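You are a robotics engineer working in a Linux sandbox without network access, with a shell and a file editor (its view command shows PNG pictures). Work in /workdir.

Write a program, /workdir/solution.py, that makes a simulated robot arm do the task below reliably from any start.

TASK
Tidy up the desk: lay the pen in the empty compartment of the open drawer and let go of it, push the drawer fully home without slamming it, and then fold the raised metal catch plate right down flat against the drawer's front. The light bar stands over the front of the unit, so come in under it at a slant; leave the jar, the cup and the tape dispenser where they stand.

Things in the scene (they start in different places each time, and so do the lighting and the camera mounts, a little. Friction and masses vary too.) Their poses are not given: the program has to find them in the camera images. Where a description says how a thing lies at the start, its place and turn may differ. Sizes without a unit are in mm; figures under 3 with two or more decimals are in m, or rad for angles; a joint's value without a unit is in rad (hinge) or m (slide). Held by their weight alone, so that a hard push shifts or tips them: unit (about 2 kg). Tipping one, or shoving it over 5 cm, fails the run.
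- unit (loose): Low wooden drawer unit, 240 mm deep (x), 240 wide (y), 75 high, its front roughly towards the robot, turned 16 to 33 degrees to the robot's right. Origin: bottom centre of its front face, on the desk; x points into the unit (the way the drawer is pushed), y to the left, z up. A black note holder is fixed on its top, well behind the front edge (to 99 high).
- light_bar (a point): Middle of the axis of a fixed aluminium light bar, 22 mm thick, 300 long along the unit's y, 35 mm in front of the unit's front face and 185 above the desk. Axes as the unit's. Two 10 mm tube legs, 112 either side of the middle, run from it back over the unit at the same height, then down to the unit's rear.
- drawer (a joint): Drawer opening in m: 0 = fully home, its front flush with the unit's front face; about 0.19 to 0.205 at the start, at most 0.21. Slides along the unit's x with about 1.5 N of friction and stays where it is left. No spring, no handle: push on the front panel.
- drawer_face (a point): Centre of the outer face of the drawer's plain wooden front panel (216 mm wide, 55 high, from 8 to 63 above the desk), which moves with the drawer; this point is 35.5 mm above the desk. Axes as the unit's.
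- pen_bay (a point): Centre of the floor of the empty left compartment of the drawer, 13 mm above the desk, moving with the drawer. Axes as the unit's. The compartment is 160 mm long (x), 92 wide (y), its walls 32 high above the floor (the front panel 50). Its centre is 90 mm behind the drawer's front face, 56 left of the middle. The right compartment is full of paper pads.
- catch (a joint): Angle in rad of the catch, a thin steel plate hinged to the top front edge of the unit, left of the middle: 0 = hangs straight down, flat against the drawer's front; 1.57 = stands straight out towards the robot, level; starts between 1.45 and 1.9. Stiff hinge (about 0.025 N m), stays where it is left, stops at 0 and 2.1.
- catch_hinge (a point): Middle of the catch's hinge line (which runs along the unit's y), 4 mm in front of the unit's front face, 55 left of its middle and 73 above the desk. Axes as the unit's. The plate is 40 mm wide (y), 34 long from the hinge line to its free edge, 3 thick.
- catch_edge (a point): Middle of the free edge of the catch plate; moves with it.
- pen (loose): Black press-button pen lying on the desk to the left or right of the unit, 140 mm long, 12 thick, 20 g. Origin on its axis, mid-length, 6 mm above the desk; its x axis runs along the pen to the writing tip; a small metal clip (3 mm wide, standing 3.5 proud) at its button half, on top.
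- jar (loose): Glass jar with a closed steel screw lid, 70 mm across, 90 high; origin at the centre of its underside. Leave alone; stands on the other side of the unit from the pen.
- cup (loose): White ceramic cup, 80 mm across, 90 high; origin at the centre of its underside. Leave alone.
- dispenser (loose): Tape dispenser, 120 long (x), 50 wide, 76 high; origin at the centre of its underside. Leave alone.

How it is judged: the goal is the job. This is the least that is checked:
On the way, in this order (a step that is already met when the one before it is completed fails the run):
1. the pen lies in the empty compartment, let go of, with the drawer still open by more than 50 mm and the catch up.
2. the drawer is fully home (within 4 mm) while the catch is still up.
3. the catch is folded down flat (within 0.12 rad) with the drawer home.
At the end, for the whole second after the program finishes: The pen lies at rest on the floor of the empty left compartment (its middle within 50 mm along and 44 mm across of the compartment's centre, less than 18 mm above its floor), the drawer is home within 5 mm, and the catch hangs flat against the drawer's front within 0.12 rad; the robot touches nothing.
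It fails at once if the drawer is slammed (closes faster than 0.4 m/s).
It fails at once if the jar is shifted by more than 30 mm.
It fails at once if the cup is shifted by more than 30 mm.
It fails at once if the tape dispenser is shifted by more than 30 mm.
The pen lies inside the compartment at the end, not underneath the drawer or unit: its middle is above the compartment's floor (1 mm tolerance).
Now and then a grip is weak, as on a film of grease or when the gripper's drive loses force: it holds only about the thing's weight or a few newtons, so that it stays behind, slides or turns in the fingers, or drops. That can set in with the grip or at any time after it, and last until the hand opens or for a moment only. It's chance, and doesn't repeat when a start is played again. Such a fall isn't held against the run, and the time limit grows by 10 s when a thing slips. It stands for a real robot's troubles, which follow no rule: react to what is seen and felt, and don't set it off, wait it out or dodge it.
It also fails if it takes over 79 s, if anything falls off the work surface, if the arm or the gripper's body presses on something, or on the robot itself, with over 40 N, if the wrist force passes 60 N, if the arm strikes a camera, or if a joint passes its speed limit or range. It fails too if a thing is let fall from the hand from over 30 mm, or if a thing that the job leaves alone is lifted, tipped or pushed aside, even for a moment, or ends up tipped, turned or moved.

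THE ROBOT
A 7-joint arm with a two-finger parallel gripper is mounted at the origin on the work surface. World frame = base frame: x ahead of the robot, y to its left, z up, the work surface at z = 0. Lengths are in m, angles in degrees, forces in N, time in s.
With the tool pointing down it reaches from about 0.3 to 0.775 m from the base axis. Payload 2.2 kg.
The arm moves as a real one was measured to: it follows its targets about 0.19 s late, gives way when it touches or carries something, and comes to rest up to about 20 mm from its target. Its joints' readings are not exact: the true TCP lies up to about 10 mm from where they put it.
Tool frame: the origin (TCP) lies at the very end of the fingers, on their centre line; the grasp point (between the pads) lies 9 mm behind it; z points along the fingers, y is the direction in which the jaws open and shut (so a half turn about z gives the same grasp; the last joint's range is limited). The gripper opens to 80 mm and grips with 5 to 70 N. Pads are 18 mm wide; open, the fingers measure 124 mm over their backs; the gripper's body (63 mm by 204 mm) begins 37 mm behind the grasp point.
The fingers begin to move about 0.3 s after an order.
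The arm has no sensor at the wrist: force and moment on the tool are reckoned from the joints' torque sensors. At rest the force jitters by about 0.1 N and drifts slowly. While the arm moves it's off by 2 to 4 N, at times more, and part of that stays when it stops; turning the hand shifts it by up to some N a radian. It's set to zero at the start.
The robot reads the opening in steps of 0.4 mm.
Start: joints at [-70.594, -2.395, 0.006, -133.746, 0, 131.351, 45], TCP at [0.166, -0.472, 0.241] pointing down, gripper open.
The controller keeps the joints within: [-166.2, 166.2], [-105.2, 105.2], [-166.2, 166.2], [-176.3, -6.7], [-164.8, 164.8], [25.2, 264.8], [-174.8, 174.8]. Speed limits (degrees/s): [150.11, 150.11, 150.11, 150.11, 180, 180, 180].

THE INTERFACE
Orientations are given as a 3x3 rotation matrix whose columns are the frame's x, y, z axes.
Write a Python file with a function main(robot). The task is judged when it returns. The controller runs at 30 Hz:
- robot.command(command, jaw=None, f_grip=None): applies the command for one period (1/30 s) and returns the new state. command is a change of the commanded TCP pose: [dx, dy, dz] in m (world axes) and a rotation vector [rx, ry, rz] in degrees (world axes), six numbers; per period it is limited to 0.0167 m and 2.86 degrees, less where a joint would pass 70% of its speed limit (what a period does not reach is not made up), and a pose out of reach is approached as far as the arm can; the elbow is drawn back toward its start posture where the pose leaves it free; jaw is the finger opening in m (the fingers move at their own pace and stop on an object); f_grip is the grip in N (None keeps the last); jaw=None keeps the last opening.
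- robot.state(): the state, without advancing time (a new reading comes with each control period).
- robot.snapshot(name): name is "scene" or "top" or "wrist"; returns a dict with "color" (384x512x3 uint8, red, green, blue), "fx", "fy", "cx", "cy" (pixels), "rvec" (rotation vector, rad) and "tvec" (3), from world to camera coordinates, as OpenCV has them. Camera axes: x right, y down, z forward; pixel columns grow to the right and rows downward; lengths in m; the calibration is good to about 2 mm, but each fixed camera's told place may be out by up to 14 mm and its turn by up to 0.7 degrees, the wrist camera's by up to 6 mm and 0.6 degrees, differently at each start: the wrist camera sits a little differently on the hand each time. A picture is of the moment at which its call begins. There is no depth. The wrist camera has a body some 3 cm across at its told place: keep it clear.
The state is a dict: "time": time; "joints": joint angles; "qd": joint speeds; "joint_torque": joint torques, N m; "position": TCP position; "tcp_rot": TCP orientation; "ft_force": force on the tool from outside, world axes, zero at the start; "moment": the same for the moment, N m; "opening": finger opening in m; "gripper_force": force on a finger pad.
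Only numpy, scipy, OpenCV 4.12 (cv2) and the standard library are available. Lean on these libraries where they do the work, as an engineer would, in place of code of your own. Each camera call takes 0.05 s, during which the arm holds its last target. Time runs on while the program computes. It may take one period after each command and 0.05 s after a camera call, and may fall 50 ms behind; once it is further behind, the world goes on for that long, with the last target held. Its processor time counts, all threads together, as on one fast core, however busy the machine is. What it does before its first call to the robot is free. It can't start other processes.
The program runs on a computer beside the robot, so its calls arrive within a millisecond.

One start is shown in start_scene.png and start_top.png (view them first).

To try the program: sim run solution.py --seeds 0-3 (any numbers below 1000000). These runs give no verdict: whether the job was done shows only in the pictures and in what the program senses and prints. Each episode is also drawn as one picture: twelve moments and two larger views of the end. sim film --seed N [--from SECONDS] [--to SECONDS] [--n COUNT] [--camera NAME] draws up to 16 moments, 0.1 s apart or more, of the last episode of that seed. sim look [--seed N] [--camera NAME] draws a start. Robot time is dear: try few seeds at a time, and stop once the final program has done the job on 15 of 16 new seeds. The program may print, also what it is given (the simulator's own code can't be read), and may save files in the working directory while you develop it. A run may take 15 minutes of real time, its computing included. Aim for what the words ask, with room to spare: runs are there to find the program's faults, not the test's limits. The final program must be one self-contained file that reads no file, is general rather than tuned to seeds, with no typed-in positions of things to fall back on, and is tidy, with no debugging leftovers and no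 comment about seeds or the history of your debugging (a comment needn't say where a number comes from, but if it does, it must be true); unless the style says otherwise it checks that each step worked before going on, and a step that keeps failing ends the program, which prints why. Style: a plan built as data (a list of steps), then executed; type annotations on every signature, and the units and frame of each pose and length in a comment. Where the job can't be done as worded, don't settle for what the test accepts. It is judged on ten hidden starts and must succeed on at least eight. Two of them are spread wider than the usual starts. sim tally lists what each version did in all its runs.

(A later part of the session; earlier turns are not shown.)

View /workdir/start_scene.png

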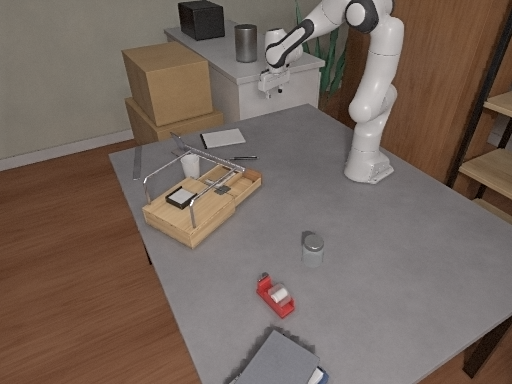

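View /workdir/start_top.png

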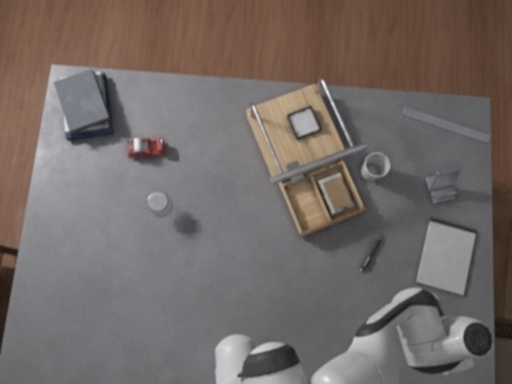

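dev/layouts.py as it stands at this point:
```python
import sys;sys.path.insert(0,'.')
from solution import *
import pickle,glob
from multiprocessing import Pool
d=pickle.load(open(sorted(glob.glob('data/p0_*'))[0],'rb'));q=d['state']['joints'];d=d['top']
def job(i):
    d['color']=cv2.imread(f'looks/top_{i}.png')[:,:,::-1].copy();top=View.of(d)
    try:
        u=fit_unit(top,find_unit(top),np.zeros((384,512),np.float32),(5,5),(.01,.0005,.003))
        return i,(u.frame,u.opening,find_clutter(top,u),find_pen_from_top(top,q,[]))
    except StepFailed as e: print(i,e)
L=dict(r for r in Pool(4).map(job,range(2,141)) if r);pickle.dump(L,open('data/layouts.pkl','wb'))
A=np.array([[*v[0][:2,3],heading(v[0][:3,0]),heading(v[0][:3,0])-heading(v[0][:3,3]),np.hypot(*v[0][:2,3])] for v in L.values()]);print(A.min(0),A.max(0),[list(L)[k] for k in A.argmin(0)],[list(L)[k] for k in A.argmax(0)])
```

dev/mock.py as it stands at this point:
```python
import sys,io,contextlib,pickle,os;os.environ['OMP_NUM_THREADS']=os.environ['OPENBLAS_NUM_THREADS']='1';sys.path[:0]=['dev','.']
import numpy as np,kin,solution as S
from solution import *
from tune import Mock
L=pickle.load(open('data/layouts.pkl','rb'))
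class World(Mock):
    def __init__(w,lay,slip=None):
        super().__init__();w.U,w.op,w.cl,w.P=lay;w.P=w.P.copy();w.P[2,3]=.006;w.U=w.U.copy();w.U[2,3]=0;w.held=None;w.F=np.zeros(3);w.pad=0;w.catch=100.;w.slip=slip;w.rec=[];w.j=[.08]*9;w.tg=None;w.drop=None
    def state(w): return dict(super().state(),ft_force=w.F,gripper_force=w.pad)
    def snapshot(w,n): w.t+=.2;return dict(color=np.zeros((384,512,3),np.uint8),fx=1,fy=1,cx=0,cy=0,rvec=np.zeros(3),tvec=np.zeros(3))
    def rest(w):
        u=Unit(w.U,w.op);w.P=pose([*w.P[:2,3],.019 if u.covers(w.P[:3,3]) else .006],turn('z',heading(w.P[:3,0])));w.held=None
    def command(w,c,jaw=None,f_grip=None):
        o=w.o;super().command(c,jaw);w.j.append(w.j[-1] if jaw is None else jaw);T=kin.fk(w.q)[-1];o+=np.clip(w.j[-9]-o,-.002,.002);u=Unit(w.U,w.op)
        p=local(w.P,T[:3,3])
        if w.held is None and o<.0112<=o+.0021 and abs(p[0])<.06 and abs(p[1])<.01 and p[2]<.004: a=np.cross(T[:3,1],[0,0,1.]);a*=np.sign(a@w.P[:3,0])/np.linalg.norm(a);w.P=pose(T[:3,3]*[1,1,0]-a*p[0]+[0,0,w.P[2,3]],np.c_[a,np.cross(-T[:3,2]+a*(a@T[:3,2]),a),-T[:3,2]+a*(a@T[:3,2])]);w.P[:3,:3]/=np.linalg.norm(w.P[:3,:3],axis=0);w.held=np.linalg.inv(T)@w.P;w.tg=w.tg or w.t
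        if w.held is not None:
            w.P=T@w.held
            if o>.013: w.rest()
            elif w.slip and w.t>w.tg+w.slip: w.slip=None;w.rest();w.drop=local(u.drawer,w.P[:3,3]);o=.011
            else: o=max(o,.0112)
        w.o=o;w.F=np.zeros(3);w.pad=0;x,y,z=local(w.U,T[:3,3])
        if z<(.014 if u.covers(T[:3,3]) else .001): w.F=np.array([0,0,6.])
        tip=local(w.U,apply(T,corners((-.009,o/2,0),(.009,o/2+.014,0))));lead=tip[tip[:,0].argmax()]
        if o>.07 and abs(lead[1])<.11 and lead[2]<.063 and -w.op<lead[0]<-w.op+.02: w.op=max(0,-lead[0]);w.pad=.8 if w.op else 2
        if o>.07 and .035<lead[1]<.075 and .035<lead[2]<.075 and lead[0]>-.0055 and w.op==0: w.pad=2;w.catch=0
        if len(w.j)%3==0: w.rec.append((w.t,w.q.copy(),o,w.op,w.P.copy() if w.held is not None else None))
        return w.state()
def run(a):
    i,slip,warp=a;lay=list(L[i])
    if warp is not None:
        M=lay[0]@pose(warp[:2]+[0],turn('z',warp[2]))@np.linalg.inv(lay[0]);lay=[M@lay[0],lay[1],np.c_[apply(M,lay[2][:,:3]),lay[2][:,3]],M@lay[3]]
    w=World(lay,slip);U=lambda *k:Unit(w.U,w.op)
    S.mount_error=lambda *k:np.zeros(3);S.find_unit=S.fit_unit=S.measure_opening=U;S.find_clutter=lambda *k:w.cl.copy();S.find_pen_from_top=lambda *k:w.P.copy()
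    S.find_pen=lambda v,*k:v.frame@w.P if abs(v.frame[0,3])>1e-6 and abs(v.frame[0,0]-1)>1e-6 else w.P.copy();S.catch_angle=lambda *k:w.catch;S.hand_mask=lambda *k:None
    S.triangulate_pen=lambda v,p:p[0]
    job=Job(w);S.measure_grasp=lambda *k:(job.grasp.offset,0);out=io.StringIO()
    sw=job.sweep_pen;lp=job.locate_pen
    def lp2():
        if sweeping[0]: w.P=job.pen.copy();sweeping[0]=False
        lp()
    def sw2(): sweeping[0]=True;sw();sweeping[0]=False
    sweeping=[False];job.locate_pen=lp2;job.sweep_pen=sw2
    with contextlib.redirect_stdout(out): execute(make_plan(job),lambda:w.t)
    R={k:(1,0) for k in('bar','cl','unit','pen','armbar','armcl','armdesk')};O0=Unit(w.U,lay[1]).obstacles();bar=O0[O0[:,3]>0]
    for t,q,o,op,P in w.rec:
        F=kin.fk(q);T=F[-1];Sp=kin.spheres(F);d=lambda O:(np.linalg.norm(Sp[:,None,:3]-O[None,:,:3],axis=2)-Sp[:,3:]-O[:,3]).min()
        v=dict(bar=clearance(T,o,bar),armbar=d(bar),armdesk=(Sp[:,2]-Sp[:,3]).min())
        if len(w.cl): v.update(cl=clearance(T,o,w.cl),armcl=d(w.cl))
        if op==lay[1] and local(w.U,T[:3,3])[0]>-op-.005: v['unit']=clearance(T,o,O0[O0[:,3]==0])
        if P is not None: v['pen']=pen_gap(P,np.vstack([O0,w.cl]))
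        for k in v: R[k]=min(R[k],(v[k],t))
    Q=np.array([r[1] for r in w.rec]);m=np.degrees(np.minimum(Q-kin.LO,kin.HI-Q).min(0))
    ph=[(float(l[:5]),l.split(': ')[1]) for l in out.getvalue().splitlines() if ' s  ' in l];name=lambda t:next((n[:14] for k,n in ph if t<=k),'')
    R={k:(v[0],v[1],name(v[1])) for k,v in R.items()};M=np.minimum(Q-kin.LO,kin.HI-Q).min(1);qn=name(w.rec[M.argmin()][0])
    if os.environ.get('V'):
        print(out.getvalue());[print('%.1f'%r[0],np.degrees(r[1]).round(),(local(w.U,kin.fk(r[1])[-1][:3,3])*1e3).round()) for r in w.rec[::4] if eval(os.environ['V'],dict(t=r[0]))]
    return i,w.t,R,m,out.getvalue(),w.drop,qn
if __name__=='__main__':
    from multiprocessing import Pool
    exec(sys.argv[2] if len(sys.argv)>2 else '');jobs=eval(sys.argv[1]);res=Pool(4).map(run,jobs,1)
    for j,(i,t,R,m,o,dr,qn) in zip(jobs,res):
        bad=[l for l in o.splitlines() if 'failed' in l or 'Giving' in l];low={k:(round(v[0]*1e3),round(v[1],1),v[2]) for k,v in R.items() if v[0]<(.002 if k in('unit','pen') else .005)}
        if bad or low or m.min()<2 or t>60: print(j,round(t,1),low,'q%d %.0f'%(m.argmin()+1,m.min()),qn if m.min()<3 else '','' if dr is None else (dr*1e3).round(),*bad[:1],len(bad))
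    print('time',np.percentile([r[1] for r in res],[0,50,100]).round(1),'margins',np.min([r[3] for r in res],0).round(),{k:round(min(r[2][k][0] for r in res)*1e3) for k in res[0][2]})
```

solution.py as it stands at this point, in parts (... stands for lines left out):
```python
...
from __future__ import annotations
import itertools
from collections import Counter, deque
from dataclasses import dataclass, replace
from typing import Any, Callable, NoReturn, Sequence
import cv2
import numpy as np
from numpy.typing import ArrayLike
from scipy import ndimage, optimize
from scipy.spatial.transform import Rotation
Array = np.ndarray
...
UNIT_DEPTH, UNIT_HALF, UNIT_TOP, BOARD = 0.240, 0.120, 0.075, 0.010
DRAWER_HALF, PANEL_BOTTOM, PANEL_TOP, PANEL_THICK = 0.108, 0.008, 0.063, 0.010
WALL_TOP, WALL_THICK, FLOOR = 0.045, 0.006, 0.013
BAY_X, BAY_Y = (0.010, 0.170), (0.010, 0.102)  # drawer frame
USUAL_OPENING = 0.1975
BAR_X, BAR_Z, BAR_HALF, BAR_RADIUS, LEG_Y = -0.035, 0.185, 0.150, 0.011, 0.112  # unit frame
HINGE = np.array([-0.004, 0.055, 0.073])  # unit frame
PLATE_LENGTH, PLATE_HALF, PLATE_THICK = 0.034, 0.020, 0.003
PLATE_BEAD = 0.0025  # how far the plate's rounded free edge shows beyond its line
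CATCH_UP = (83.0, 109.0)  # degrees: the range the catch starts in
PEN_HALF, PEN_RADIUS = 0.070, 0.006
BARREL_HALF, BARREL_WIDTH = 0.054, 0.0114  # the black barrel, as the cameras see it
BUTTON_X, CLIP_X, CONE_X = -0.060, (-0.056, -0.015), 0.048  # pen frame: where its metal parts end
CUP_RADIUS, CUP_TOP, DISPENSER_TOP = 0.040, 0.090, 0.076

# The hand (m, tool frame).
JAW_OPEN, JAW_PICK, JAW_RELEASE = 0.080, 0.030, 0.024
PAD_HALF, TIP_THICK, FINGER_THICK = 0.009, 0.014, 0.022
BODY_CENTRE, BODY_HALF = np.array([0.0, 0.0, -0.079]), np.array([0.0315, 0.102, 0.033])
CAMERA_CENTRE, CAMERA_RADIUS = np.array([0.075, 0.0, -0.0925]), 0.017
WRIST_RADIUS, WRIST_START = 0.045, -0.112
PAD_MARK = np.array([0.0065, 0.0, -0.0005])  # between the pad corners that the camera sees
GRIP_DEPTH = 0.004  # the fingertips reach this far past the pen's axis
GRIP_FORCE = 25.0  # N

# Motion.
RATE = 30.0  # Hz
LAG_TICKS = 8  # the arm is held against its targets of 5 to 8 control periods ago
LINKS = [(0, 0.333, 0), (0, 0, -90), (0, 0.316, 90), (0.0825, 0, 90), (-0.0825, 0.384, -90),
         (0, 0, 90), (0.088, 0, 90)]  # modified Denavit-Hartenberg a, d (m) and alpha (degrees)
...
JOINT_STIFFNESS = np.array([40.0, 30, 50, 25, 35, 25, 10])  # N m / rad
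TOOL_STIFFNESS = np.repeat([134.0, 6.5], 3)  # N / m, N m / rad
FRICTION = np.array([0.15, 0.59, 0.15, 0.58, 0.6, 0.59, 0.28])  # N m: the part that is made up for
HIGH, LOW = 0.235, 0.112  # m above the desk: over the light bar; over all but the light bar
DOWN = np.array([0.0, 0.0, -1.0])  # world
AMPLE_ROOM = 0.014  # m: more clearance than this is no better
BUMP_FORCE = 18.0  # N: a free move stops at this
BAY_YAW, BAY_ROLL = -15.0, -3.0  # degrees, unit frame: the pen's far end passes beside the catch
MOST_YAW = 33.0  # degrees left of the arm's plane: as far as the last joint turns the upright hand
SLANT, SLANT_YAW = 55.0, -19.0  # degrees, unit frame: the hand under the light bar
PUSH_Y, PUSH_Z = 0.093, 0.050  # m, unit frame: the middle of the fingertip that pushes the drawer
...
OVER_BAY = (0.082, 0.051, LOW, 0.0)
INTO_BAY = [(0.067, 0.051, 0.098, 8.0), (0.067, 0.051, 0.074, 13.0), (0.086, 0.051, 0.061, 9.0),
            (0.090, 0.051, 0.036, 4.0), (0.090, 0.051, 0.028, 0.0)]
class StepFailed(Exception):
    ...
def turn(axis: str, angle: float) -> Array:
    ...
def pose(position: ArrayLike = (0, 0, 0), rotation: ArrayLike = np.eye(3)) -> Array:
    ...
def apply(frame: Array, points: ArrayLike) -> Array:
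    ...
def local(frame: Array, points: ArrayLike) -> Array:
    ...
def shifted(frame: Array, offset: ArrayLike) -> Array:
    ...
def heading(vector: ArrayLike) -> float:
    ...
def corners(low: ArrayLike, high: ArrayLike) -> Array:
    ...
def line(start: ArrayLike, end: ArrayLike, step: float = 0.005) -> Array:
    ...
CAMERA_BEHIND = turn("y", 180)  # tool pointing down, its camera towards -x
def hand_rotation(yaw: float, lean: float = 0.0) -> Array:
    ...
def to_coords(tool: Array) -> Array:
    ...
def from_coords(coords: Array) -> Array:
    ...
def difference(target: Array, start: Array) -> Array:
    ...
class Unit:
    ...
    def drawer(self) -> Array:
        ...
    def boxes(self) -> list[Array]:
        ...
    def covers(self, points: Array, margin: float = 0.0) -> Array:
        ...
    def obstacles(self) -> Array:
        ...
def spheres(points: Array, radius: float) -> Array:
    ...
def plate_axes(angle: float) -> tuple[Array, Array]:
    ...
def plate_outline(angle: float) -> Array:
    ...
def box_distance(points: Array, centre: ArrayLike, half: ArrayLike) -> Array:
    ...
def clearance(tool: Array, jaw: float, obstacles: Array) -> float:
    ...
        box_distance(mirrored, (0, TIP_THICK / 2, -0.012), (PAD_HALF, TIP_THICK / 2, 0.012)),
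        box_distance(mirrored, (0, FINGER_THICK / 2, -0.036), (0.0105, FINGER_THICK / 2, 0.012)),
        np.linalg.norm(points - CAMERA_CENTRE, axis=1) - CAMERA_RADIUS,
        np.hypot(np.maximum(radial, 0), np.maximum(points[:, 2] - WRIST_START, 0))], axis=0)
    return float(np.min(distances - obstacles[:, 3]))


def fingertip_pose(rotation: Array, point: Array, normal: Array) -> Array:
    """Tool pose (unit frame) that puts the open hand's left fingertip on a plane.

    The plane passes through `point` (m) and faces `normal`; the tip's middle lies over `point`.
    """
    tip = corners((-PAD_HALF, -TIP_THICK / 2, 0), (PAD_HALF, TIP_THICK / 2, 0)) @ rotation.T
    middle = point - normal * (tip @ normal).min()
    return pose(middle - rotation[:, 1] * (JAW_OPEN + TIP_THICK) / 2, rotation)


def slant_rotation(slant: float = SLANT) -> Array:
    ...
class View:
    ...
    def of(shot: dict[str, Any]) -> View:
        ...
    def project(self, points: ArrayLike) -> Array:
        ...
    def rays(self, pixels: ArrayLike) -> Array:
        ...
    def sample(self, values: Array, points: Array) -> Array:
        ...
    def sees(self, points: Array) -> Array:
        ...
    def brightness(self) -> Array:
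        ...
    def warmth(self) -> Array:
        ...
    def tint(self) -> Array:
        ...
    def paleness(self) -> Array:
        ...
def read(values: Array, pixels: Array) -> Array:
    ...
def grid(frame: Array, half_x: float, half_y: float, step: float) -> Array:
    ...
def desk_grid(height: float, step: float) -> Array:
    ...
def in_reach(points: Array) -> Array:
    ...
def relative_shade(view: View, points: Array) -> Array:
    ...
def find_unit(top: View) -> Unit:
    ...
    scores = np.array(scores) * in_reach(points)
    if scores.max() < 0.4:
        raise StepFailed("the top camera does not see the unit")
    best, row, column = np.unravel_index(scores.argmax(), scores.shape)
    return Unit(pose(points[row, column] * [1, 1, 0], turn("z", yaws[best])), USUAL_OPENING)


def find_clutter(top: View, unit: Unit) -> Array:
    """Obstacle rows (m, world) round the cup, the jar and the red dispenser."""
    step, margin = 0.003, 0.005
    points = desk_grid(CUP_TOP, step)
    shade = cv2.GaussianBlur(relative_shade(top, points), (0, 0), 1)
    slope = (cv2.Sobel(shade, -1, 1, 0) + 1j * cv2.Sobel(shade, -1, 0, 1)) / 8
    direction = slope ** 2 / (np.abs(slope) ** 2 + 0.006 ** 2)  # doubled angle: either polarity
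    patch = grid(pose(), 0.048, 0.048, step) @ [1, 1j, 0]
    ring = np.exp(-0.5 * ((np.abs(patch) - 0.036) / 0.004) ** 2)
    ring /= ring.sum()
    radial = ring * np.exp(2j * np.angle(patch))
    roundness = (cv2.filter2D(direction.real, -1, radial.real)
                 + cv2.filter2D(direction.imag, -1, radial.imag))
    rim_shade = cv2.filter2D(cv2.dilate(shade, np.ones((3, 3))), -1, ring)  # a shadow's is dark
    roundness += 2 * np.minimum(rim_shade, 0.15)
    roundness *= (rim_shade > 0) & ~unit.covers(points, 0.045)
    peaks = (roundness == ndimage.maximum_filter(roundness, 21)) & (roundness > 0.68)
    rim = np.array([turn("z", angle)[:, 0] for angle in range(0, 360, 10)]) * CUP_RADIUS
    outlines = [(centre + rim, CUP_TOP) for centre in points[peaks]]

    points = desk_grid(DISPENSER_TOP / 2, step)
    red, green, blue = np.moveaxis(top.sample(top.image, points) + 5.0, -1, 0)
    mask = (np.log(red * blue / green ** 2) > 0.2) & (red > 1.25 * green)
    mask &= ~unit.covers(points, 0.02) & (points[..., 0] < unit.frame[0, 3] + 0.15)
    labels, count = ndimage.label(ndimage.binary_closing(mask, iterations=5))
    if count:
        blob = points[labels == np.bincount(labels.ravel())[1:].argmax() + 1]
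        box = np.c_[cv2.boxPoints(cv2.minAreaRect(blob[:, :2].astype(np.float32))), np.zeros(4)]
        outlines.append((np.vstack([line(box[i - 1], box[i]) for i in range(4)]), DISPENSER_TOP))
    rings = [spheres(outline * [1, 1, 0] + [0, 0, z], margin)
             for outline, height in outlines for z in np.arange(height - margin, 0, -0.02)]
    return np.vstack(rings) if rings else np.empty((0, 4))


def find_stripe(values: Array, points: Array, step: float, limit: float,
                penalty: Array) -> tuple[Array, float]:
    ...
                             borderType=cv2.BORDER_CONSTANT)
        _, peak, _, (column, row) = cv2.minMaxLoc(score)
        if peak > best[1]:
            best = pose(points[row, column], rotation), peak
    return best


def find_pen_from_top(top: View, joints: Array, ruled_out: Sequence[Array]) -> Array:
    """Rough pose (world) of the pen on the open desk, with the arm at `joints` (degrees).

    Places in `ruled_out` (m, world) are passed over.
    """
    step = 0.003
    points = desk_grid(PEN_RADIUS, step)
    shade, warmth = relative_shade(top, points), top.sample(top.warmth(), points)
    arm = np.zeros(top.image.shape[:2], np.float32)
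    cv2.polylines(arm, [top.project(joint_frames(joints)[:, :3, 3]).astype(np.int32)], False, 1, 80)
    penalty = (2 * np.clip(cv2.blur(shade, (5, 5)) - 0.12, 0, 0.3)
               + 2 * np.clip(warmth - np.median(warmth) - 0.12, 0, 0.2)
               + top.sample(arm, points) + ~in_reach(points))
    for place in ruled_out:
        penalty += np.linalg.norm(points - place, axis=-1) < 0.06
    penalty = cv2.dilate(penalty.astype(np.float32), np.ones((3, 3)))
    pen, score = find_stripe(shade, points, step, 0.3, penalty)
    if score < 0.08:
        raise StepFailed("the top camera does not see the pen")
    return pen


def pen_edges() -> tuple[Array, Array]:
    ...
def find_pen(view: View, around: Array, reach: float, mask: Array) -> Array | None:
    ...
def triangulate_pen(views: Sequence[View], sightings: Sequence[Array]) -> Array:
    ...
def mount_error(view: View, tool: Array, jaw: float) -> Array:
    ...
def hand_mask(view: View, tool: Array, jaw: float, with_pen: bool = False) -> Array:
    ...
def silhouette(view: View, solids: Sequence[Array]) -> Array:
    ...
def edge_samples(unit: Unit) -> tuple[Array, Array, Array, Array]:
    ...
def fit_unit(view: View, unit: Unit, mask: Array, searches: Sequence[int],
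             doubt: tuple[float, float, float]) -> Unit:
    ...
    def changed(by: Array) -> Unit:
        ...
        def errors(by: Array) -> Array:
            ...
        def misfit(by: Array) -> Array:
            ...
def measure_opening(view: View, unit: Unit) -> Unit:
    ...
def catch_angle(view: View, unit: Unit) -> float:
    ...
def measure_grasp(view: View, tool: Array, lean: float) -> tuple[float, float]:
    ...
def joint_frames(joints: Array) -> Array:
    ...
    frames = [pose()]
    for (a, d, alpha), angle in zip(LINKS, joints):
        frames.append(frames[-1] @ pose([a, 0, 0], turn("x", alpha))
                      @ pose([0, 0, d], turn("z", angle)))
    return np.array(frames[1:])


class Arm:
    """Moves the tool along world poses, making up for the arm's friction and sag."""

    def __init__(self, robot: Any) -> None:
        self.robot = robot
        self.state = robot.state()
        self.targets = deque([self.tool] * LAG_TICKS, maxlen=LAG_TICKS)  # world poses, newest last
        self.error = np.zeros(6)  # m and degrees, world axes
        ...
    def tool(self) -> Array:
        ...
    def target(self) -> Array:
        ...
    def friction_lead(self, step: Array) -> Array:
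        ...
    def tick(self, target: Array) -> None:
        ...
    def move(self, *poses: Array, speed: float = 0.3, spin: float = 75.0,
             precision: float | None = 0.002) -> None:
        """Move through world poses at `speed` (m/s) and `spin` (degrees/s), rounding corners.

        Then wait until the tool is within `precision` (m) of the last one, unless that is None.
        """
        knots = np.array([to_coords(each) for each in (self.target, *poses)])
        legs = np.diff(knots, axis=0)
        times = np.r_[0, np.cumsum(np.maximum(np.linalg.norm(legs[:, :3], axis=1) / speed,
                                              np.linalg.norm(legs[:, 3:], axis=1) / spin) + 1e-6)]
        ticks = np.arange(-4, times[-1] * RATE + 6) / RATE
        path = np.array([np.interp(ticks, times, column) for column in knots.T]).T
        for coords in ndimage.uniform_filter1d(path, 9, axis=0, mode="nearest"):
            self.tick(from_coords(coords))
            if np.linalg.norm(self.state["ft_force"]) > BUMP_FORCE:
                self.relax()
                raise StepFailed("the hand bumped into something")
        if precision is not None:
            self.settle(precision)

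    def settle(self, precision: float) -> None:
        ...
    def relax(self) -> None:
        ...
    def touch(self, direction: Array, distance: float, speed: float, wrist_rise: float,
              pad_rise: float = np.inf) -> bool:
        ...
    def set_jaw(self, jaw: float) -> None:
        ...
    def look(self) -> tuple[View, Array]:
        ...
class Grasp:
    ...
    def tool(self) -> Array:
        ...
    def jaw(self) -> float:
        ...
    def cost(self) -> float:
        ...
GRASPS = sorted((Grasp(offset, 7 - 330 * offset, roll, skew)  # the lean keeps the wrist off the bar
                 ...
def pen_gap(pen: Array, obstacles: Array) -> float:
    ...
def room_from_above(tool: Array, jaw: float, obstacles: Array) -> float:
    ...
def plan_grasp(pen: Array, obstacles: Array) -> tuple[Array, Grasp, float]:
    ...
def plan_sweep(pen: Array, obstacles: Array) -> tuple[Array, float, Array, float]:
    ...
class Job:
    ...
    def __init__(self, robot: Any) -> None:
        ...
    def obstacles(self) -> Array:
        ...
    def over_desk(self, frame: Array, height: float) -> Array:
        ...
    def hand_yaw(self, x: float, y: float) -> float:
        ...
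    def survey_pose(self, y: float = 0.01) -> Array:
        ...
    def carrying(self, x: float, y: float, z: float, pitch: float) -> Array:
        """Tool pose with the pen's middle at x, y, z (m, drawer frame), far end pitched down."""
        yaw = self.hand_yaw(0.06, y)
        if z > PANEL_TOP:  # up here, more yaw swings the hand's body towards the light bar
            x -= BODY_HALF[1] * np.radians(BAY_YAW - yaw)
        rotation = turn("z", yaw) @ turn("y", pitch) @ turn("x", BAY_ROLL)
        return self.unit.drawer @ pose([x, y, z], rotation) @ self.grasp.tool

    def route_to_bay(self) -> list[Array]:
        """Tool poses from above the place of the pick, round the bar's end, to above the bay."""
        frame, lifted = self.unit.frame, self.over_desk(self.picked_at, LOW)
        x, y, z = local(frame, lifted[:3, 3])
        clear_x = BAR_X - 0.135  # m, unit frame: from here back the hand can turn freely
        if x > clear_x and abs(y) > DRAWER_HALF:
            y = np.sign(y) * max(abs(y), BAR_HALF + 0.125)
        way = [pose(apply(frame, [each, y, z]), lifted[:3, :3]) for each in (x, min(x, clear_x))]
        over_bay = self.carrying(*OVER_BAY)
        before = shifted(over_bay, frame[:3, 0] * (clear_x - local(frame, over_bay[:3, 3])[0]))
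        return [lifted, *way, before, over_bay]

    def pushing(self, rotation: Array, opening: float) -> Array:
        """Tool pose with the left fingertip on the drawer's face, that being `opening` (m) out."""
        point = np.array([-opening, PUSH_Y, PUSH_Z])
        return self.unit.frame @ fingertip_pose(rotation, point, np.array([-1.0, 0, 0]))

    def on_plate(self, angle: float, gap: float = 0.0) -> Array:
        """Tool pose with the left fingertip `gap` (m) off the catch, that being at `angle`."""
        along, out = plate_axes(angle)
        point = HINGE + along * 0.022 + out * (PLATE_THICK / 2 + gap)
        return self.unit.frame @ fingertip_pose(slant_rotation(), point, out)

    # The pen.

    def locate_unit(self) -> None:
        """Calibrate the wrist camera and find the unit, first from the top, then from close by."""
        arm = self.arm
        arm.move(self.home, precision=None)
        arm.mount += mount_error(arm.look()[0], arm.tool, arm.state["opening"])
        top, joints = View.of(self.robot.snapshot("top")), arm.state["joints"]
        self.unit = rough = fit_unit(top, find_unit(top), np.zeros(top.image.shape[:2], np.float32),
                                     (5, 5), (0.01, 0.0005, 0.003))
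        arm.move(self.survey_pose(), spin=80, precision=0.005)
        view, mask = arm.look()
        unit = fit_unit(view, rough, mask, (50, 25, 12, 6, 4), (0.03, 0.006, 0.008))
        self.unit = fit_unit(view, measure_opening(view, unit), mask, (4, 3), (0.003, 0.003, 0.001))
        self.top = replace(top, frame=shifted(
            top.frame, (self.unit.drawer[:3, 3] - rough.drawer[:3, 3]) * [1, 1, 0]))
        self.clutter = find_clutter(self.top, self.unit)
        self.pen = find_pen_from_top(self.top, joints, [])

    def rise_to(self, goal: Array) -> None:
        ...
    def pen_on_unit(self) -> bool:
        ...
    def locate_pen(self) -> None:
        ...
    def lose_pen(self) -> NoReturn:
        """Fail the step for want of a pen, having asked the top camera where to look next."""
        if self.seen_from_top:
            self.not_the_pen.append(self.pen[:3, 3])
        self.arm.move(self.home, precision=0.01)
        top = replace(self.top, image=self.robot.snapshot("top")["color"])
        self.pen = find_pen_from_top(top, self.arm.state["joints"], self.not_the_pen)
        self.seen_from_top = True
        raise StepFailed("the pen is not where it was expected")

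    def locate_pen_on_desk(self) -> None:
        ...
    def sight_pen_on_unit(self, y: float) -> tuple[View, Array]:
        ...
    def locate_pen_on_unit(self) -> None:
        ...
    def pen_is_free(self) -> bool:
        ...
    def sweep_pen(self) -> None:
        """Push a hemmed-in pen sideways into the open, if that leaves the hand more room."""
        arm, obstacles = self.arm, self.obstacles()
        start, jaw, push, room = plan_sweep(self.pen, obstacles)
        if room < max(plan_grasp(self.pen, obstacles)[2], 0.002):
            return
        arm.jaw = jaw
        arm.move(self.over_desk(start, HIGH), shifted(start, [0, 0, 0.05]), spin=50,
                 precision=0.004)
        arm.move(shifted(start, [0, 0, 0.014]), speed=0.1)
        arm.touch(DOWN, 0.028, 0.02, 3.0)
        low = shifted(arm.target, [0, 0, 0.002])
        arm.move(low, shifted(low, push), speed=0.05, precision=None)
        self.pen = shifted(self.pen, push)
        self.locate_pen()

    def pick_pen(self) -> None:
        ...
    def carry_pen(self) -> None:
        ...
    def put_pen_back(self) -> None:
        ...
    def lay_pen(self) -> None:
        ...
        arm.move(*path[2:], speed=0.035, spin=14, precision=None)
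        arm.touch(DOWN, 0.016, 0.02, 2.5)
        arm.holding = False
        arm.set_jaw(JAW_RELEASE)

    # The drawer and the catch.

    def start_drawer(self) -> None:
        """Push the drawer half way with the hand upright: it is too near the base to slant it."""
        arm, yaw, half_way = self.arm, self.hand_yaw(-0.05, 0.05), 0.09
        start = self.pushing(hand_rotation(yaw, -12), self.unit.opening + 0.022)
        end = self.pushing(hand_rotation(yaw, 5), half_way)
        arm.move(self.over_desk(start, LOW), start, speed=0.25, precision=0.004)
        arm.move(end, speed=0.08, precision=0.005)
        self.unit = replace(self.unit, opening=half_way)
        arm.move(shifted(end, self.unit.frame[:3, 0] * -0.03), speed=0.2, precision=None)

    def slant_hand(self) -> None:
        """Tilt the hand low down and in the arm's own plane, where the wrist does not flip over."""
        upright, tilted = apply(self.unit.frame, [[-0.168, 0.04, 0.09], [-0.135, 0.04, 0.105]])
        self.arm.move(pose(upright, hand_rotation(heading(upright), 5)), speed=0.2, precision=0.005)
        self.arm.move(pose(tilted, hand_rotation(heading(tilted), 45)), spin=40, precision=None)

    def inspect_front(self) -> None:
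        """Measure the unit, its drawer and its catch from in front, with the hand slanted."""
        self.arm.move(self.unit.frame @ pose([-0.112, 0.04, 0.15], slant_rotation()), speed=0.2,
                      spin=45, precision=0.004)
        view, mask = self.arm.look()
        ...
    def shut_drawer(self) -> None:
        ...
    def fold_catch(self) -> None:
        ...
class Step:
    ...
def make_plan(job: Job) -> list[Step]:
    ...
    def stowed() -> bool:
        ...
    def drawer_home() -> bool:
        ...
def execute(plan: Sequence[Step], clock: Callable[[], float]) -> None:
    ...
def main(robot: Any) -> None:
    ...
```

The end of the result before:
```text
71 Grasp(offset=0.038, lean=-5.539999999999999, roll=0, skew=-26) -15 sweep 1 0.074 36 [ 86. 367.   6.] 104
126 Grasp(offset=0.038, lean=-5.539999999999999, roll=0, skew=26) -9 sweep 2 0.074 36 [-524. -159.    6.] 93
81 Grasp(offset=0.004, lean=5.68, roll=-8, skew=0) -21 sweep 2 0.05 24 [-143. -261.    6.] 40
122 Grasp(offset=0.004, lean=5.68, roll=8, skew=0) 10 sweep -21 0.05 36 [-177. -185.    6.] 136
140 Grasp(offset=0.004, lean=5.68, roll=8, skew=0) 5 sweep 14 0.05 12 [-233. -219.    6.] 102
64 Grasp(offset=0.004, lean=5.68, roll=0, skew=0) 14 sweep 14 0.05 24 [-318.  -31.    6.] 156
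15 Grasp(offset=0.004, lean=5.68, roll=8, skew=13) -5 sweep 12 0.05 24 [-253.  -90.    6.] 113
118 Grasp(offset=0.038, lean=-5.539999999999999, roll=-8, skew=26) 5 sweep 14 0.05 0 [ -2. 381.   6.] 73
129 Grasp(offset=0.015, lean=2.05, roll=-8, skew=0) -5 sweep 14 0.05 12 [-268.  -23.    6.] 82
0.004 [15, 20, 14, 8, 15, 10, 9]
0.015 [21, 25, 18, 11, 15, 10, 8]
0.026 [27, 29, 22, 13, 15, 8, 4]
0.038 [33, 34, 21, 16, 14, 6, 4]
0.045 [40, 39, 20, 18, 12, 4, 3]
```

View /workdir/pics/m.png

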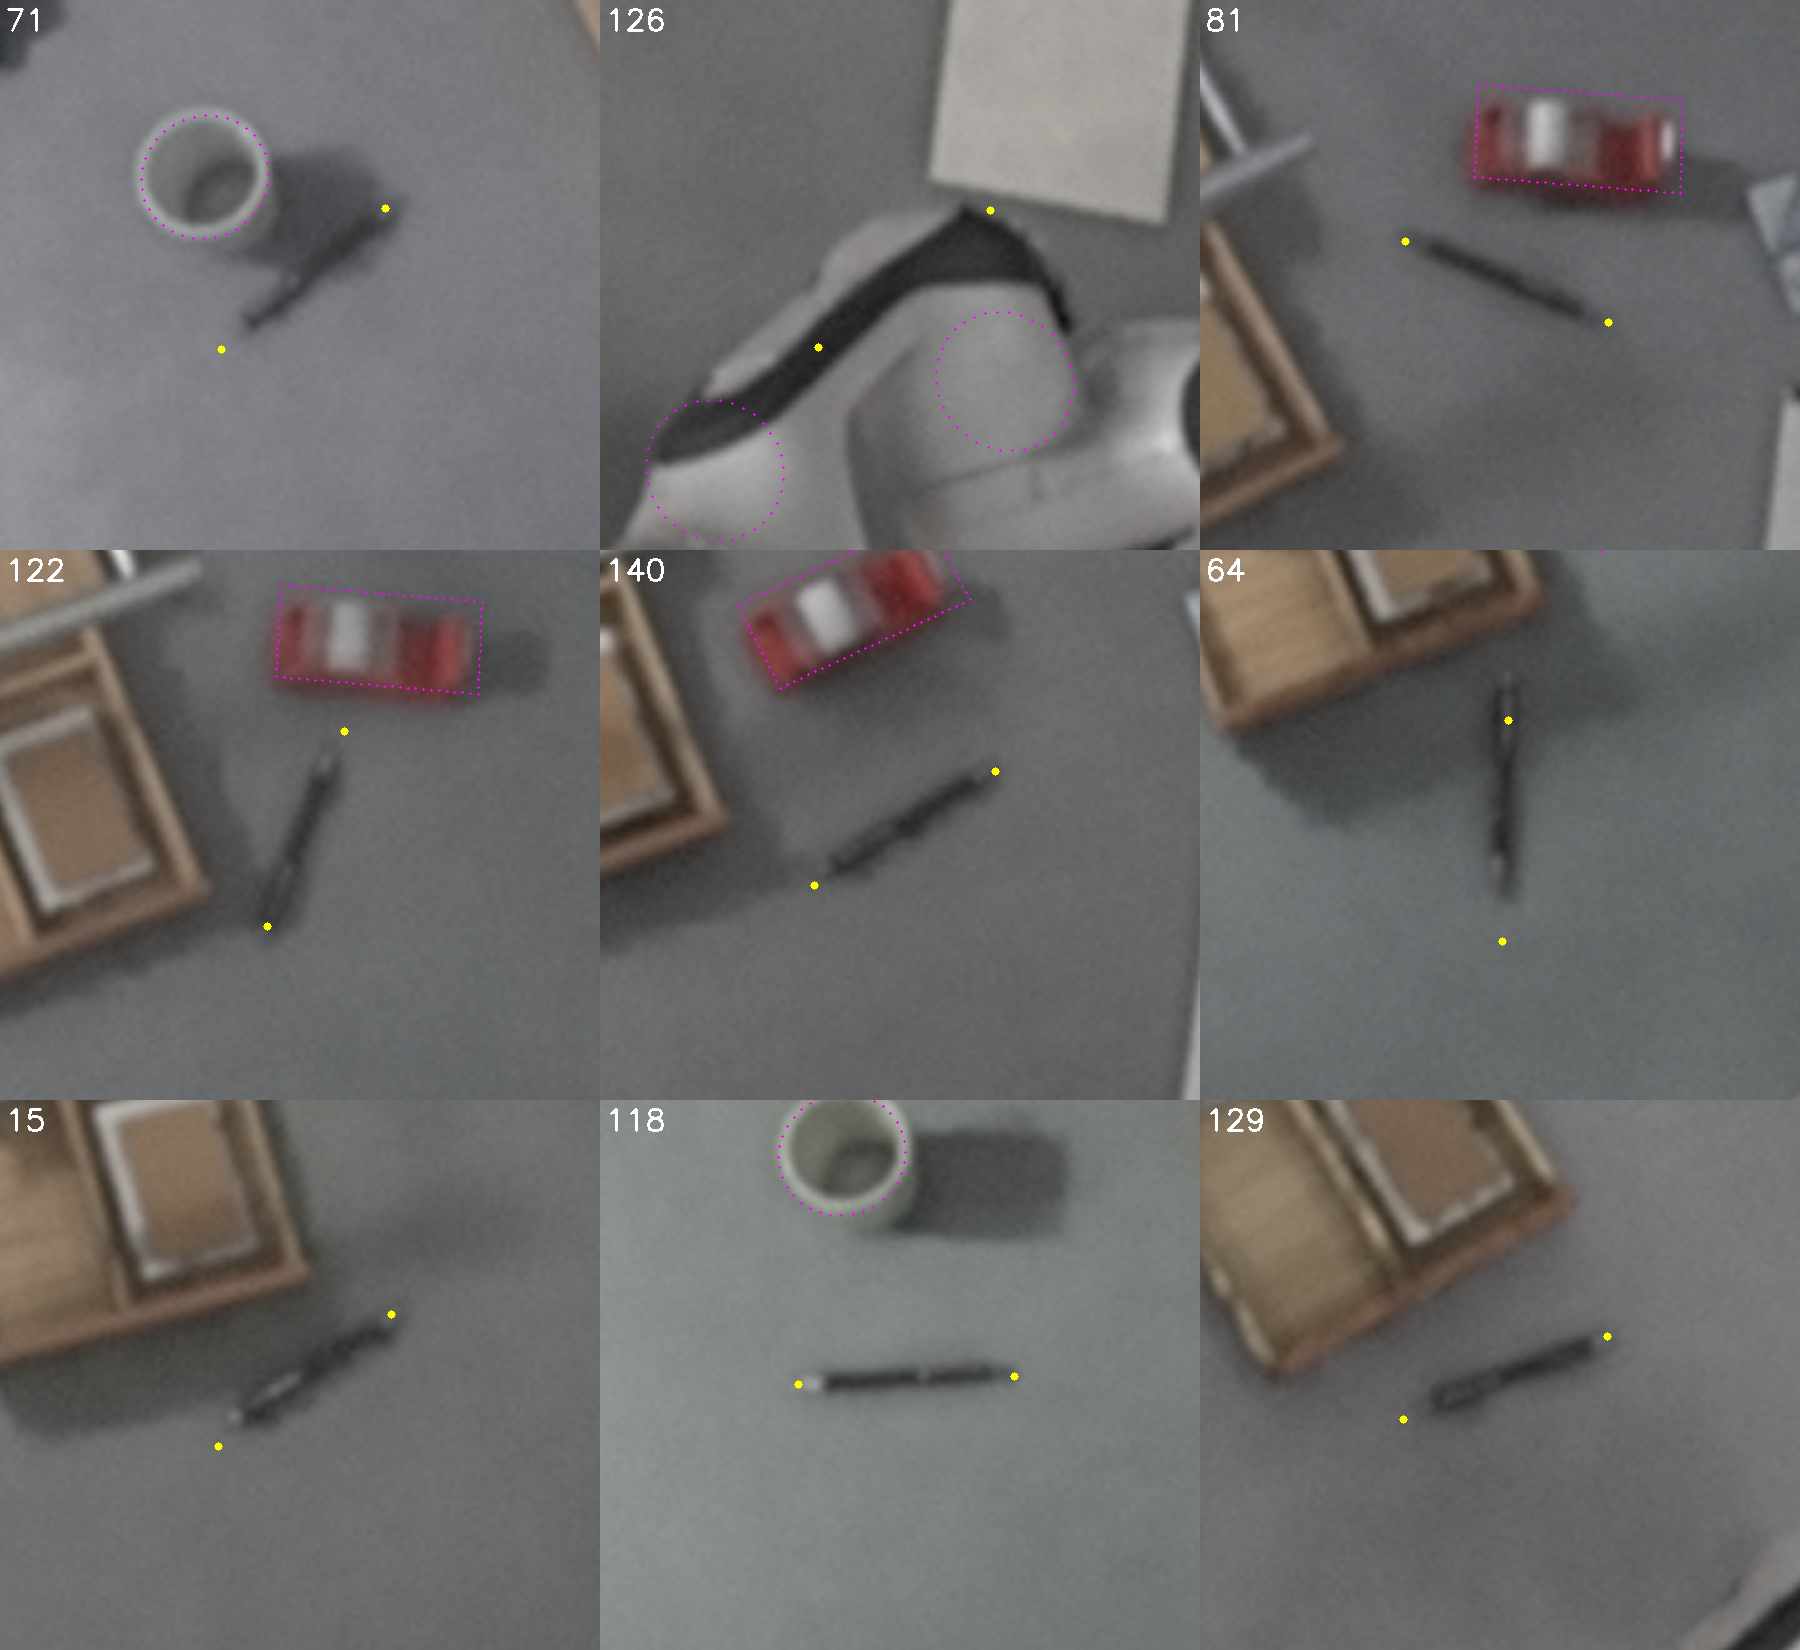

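```bash
cd /workdir && python3 - <<'E'
s=open('solution.py').read()
def rep(a,b,n=1):
    global s
    assert s.count(a)==n,(s.count(a),a)
    s=s.replace(a,b)
def between(a,b,new):
    global s
    i=s.index(a);j=s.index(b,i);s=s[:i]+new+s[j:]
# arm mask
rep('''def find_clutter(top: View, unit: Unit) -> Array:
    """Obstacle rows (m, world) round the cup, the jar and the red dispenser."""''','''def arm_mask(top: View, joints: Array) -> Array:
    """1 on the pixels that the arm covers at the given joint angles (degrees), else 0."""
    mask, places = np.zeros(top.image.shape[:2], np.float32), joint_frames(joints)[:, :3, 3]
    for point in np.vstack([line(a, b, 0.02) for a, b in zip(places, places[1:])]):
        radius = top.matrix[0, 0] * ARM_RADIUS / local(top.frame, point)[2]
        cv2.circle(mask, top.project(point).astype(int), int(radius), 1, cv2.FILLED)
    return mask


def find_clutter(top: View, unit: Unit, mask: Array) -> Array:
    """Obstacle rows (m, world) round the cup, the jar and the red dispenser, outside `mask`."""''')
rep("roundness *= (rim_shade > 0) & ~unit.covers(points, 0.045)","roundness *= (rim_shade > 0) & ~unit.covers(points, 0.045) & (top.sample(mask, points) == 0)")
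rep('''    mask = (np.log(red * blue / green ** 2) > 0.2) & (red > 1.25 * green)
    mask &= ~unit''','''    reddish = (np.log(red * blue / green ** 2) > 0.2) & (red > 1.25 * green)
    reddish &= ~unit''')
rep("ndimage.binary_closing(mask, iterations=5)","ndimage.binary_closing(reddish, iterations=5)")
rep('''def find_pen_from_top(top: View, joints: Array, ruled_out: Sequence[Array]) -> Array:
    """Rough pose (world) of the pen on the open desk, with the arm at `joints` (degrees).

    Places in `ruled_out` (m, world) are passed over.
    """''','''def find_pen_from_top(top: View, mask: Array, ruled_out: Sequence[Array]) -> Array:
    """Rough pose (world) of the pen on the desk, outside `mask` and `ruled_out` (m, world)."""''')
between("    arm = np.zeros(top.image.shape[:2], np.float32)\n","    penalty = (2 *","")
rep("+ top.sample(arm, points) +","+ top.sample(mask, points) +")
rep("WRIST_RADIUS, WRIST_START = 0.045, -0.112\n","WRIST_RADIUS, WRIST_START, ARM_RADIUS = 0.045, -0.112, 0.1\n")
rep('''        top, joints = View.of(self.robot.snapshot("top")), arm.state["joints"]
        self.unit = rough = fit_unit(top, find_unit(top), np.zeros(top.image.shape[:2], np.float32),
                                     (5, 5), (0.01, 0.0005, 0.003))
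''','''        top = View.of(self.robot.snapshot("top"))
        hidden = arm_mask(top, arm.state["joints"])
        self.unit = rough = fit_unit(top, find_unit(top), hidden, (5, 5), (0.01, 0.0005, 0.003))
''')
rep("find_clutter(self.top, self.unit)","find_clutter(self.top, self.unit, hidden)")
rep("find_pen_from_top(self.top, joints, [])","find_pen_from_top(self.top, hidden, [])")
rep('find_pen_from_top(top, self.arm.state["joints"], self.not_the_pen)','find_pen_from_top(top, arm_mask(top, self.arm.state["joints"]), self.not_the_pen)')
# path sampling
rep('''class Arm:
''','''def path_through(poses: Sequence[Array], speed: float, spin: float) -> list[Array]:
    """World poses, one per period, at `speed` (m/s) and `spin` (degrees/s), rounding corners."""
    knots = np.array([to_coords(each) for each in poses])
    legs = np.diff(knots, axis=0)
    times = np.r_[0, np.cumsum(np.maximum(np.linalg.norm(legs[:, :3], axis=1) / speed,
                                          np.linalg.norm(legs[:, 3:], axis=1) / spin) + 1e-6)]
    ticks = np.arange(-4, times[-1] * RATE + 6) / RATE
    path = np.array([np.interp(ticks, times, column) for column in knots.T]).T
    return [from_coords(each) for each in ndimage.uniform_filter1d(path, 9, axis=0, mode="nearest")]


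class Arm:
''')
between('''        """Move through world poses at''','''            if np.linalg.norm(self.state["ft_force"])''','''        """Move through world poses at `speed` (m/s) and `spin` (degrees/s).

        Then wait until the tool is within `precision` (m) of the last one, unless that is None.
        """
        for target in path_through([self.target, *poses], speed, spin):
            self.tick(target)
''')
between("    def route_to_bay(","    def on_plate",'''    def route_to_bay(self) -> list[Array]:
        """Tool poses from above the place of the pick to above the bay.

        The route stays low, so that a slipping pen does not fall far, if the light bar allows.
        """
        frame, obstacles = self.unit.frame, self.obstacles()

        def drawn_back(tool: Array) -> Array:
            excess = local(frame, tool[:3, 3])[0] - (BAR_X - 0.135)  # there it can turn freely
            return shifted(tool, frame[:3, 0] * -max(excess, 0))

        lifted, over_bay = self.over_desk(self.picked_at, LOW), self.carrying(*OVER_BAY)
        ending = [drawn_back(over_bay), over_bay]
        low = [lifted, drawn_back(lifted), *ending]
        if all(clearance(tool, JAW_RELEASE, obstacles) > 0.015 and np.hypot(*tool[:2, 3]) > 0.31
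               for tool in path_through(low[:-1], 0.6, 200)):
            return low
        return [lifted, self.over_desk(lifted, HIGH), self.over_desk(ending[0], HIGH), *ending]

    def pushing(self, rotation: Array, opening: float, y: float = PUSH_Y,
                jaw: float = JAW_OPEN) -> Array:
        """Tool pose with the left fingertip at `y` on the drawer's face, `opening` out (all m)."""
        point = np.array([-opening, y, PUSH_Z])
        return self.unit.frame @ fingertip_pose(rotation, jaw, point, np.array([-1.0, 0, 0]))

''')
rep('''def fingertip_pose(rotation: Array, point: Array, normal: Array) -> Array:
    """Tool pose (unit frame) that puts the open hand's left fingertip on a plane.
''','''def fingertip_pose(rotation: Array, jaw: float, point: Array, normal: Array) -> Array:
    """Tool pose (unit frame) that puts the left fingertip, at opening `jaw` (m), on a plane.
''')
rep("rotation[:, 1] * (JAW_OPEN + TIP_THICK) / 2","rotation[:, 1] * (jaw + TIP_THICK) / 2")
rep("fingertip_pose(slant_rotation(), point, out)","fingertip_pose(slant_rotation(), JAW_OPEN, point, out)")
between("    def start_drawer(","    def slant_hand",'''    def start_drawer(self) -> None:
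        """Push the drawer half way with the hand upright: it is too near the base to slant it."""
        arm, yaw, half_way = self.arm, self.hand_yaw(-0.05, 0.05), 0.09
        pushes = [(self.pushing(hand_rotation(yaw, -12), self.unit.opening + 0.022, y, JAW_PUSH),
                   self.pushing(hand_rotation(yaw, 5), half_way, y, JAW_PUSH))
                  for y in (0.065, 0.09, 0.04)]
        start, end = max(pushes, key=lambda push: min(
            room_from_above(tool, JAW_PUSH, self.clutter) for tool in push))
        arm.jaw = JAW_PUSH
        arm.move(self.over_desk(start, LOW), start, speed=0.25, precision=0.004)
        arm.move(end, speed=0.08, precision=0.005)
        self.unit = replace(self.unit, opening=half_way)
        arm.move(shifted(end, self.unit.frame[:3, 0] * -0.03), speed=0.2, precision=None)
        arm.jaw = JAW_OPEN

''')
rep("JAW_OPEN, JAW_PICK, JAW_RELEASE = 0.080, 0.030, 0.024","JAW_OPEN, JAW_PICK, JAW_RELEASE, JAW_PUSH = 0.080, 0.030, 0.024, 0.004")
rep("        if room < max(plan_grasp(self.pen, obstacles)[2], 0.002):","        if room < max(plan_grasp(self.pen, obstacles)[2], -0.002):")
open('solution.py','w').write(s)
s=open('dev/layouts.py').read()
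s=s.replace("find_clutter(top,u),find_pen_from_top(top,q,[])","find_clutter(top,u,arm_mask(top,q)),find_pen_from_top(top,arm_mask(top,q),[])").replace("np.zeros((384,512),np.float32)","arm_mask(top,q)")
open('dev/layouts.py','w').write(s)
s=open('dev/mock.py').read()
s=s.replace("if o>.07 and abs(lead[1])","if w.held is None and abs(lead[1])").replace("S.hand_mask=lambda","S.arm_mask=S.hand_mask=lambda")
s=s.replace("    return i,w.t,R,m,out","    if max([kin.fk(r[1])[-1][2,3] for r in w.rec if r[4] is not None]+[0])>.2: out.write('HIGH')\n    return i,w.t,R,m,out").replace("    print('time',","    print('high',[r[0] for r in res if 'HIGH' in r[4]]);print('time',")
open('dev/mock.py','w').write(s)
E
cp data/layouts.pkl data/layouts0.pkl; python3 dev/layouts.py; python3 - <<'E'
import pickle,numpy as np
A,B=[pickle.load(open('/workdir/data/layouts%s.pkl'%k,'rb')) for k in('0','')]
for i in A:
    if i not in B: print(i,'lost');continue
    if np.abs(A[i][3]-B[i][3]).max()>.01 or len(A[i][2])!=len(B[i][2]) or np.abs(A[i][0]-B[i][0]).max()>.003: print(i,A[i][3][:2,3].round(2),B[i][3][:2,3].round(2),len(A[i][2]),len(B[i][2]),end='; ')
print();print('rings',{i:int((B[i][2][:,2]>.08).sum()/36) for i in B if (B[i][2][:,2]>.08).sum()!=72})
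E
python3 dev/mock.py "[(i,None,None) for i in L]" 2>&1 | sed 's/np.float64//g' | tail -60
```

```text
[ 0.53451112 -0.1360646   9.66631196  2.75195501  0.54557659] [ 0.69869367  0.16839474 34.11312432 42.75332563  0.70601072] [75, 129, 58, 4, 75] [82, 62, 44, 44, 82]
2 [0.36 0.38] [0.36 0.38] 672 492; 3 [ 0.51 -0.35] [ 0.51 -0.35] 836 656; 5 [0.49 0.18] [0.49 0.18] 1588 1228; 8 [ 0.48 -0.31] [ 0.48 -0.31] 860 680; 10 [ 0.43 -0.2 ] [ 0.43 -0.2 ] 860 680; 12 [ 0.37 -0.22] [ 0.37 -0.22] 1212 852; 13 [0.59 0.21] [0.59 0.21] 672 492; 15 [ 0.41 -0.19] [ 0.41 -0.19] 1016 836; 19 [ 0.51 -0.26] [ 0.51 -0.26] 1040 860; 20 [0.57 0.27] [0.57 0.27] 688 508; 21 [ 0.45 -0.35] [ 0.45 -0.35] 868 688; 24 [ 0.45 -0.21] [ 0.45 -0.21] 1032 852; 25 [ 0.45 -0.27] [ 0.45 -0.27] 860 680; 26 [0.43 0.3 ] [0.43 0.3 ] 820 640; 27 [0.57 0.18] [0.57 0.18] 1048 868; 28 [0.45 0.26] [0.45 0.26] 1048 868; 29 [ 0.38 -0.32] [ 0.38 -0.32] 1048 868; 32 [ 0.42 -0.32] [ 0.42 -0.32] 688 508; 33 [0.6 0.4] [0.6 0.4] 680 500; 34 [0.5  0.23] [0.5  0.23] 1220 1040; 35 [0.51 0.26] [0.51 0.26] 592 412; 36 [ 0.38 -0.3 ] [ 0.38 -0.3 ] 1048 868; 37 [0.43 0.23] [0.43 0.23] 876 696; 39 [ 0.41 -0.3 ] [ 0.41 -0.3 ] 1040 860; 42 [0.52 0.42] [0.52 0.42] 1220 860; 43 [ 0.38 -0.29] [ 0.38 -0.29] 680 500; 47 [ 0.58 -0.23] [ 0.58 -0.23] 852 672; 50 [0.45 0.4 ] [0.45 0.4 ] 1032 852; 51 [0.44 0.36] [0.44 0.36] 1040 860; 52 [0.47 0.26] [0.47 0.26] 1040 860; 53 [0.48 0.26] [0.48 0.26] 688 508; 54 [ 0.38 -0.39] [ 0.38 -0.39] 852 672; 55 [ 0.41 -0.21] [ 0.41 -0.21] 764 584; 56 [0.57 0.39] [0.57 0.39] 852 672; 57 [0.53 0.21] [0.53 0.21] 868 688; 58 [ 0.36 -0.33] [ 0.36 -0.33] 1016 836; 59 [ 0.58 -0.15] [ 0.58 -0.15] 1220 860; 61 [ 0.37 -0.22] [ 0.37 -0.22] 860 680; 62 [0.5  0.43] [0.5  0.43] 1212 1032; 63 [0.53 0.41] [0.53 0.41] 1040 860; 67 [0.47 0.29] [0.47 0.29] 688 508; 68 [ 0.3  -0.37] [ 0.3  -0.37] 1056 876; 70 [ 0.47 -0.24] [ 0.47 -0.24] 1040 860; 74 [ 0.39 -0.35] [ 0.39 -0.35] 860 680; 78 [0.45 0.4 ] [0.45 0.4 ] 712 532; 80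 [ 0.5 -0.4] [ 0.5 -0.4] 1212 1032; 81 [ 0.59 -0.36] [ 0.59 -0.36] 868 688; 82 [0.48 0.34] [0.48 0.34] 868 688; 85 [0.49 0.45] [0.49 0.45] 688 508; 87 [ 0.38 -0.26] [ 0.38 -0.26] 1056 876; 90 [ 0.33 -0.33] [ 0.33 -0.33] 852 672; 93 [0.41 0.37] [0.41 0.37] 844 664; 94 [ 0.38 -0.15] [ 0.38 -0.15] 1040 860; 95 [ 0.47 -0.33] [ 0.47 -0.33] 1040 860; 96 [ 0.47 -0.4 ] [ 0.47 -0.4 ] 672 492; 97 [0.38 0.42] [0.38 0.42] 868 688; 98 [ 0.42 -0.22] [ 0.42 -0.22] 1188 1008; 99 [ 0.41 -0.4 ] [ 0.41 -0.4 ] 868 688; 100 [ 0.5  -0.37] [ 0.5  -0.37] 860 680; 103 [0.36 0.39] [0.36 0.39] 1056 876; 104 [0.59 0.42] [0.59 0.42] 688 508; 107 [0.49 0.28] [0.49 0.28] 844 664; 108 [0.48 0.29] [0.48 0.29] 1056 876; 109 [ 0.59 -0.31] [ 0.59 -0.31] 1048 688; 111 [0.4  0.34] [0.4  0.34] 868 688; 115 [0.6  0.26] [0.6  0.26] 688 508; 116 [ 0.42 -0.2 ] [ 0.42 -0.2 ] 772 592; 119 [ 0.56 -0.19] [ 0.56 -0.19] 868 688; 122 [ 0.54 -0.29] [ 0.54 -0.29] 1048 688; 123 [0.6  0.34] [0.6  0.34] 852 672; 126 [ 0.26 -0.46] [0.58 0.28] 876 516; 127 [ 0.5  -0.35] [ 0.5  -0.35] 1048 868; 128 [0.5  0.46] [0.5  0.46] 1040 860; 130 [ 0.46 -0.29] [ 0.46 -0.29] 1048 688; 134 [0.49 0.35] [0.49 0.35] 672 492; 135 [ 0.41 -0.33] [ 0.41 -0.33] 780 600; 136 [0.52 0.37] [0.52 0.37] 688 508; 137 [0.4 0.3] [0.4 0.3] 1220 860; 138 [ 0.38 -0.33] [ 0.38 -0.33] 780 600; 140 [ 0.48 -0.3 ] [ 0.48 -0.3 ] 868 688; 
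rings {2: 1, 4: 3, 5: 5, 6: 1, 11: 1, 12: 3, 13: 1, 15: 3, 16: 4, 17: 1, 18: 1, 19: 3, 20: 1, 22: 3, 24: 3, 27: 3, 28: 3, 29: 3, 30: 3, 32: 1, 33: 1, 34: 4, 35: 1, 36: 3, 39: 3, 40: 1, 41: 1, 42: 3, 43: 1, 48: 1, 50: 3, 51: 3, 52: 3, 53: 1, 58: 3, 59: 3, 60: 1, 62: 4, 63: 3, 64: 3, 65: 4, 66: 1, 67: 1, 68: 3, 69: 1, 70: 3, 71: 1, 72: 1, 75: 1, 78: 1, 79: 3, 80: 4, 83: 1, 85: 1, 86: 1, 87: 3, 88: 3, 92: 3, 94: 3, 95: 3, 96: 1, 98: 4, 103: 3, 104: 1, 106: 3, 108: 3, 110: 3, 113: 3, 115: 1, 120: 1, 121: 4, 125: 1, 126: 1, 127: 3, 128: 3, 129: 1, 131: 1, 132: 1, 133: 3, 134: 1, 136: 1, 137: 3, 139: 3}
(4, None, None) 42.4 {'unit': (1, 10.5, 'grip the pen')} q4 18   0
(22, None, None) 46.4 {'unit': (0, 21.9, 'lay the pen in')} q4 10   0
(33, None, None) 48.1 {'unit': (0, 24.0, 'lay the pen in')} q7 25   0
(44, None, None) 45.9 {} q7 1 carry the pen  0
(61, None, None) 43.3 {'unit': (0, 18.9, 'lay the pen in')} q7 5   0
(63, None, None) 44.4 {'unit': (0, 20.3, 'lay the pen in')} q4 22   0
(64, None, None) 44.2 {} q7 1 grip the pen  0
(69, None, None) 44.9 {'unit': (0, 20.6, 'lay the pen in')} q7 24   0
(71, None, None) 60.8 {'cl': (0, 14.5, 'make room roun'), 'unit': (0, 36.5, 'lay the pen in')} q7 17   0
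(81, None, None) 59.1 {'cl': (-3, 14.0, 'make room roun'), 'unit': (0, 34.6, 'lay the pen in')} q4 15   0
(104, None, None) 45.2 {'unit': (0, 20.9, 'lay the pen in')} q4 21   0
(107, None, None) 45.6 {} q4 2 carry the pen  0
(113, None, None) 50.0 {'unit': (0, 25.7, 'lay the pen in')} q4 14   0
(120, None, None) 46.5 {} q7 2 carry the pen  0
(122, None, None) 42.6 {'pen': (0, 11.3, 'carry the pen')} q4 21   0
(123, None, None) 47.4 {'unit': (0, 22.7, 'lay the pen in')} q4 8   0
(138, None, None) 45.9 {'cl': (3, 36.5, 'push the drawe')} q7 25   0
(140, None, None) 43.7 {'cl': (4, 11.9, 'carry the pen')} q4 19   0
high [13, 26, 33, 34, 57, 60, 71, 75, 113, 119, 120, 123, 124, 134]
time [42.4 45.5 60.8] margins [ 68.  48. 111.   2.  81.  14.   1.] {'bar': 10, 'cl': -3, 'unit': 0, 'pen': 0, 'armbar': 12, 'armcl': 21, 'armdesk': 50}
```

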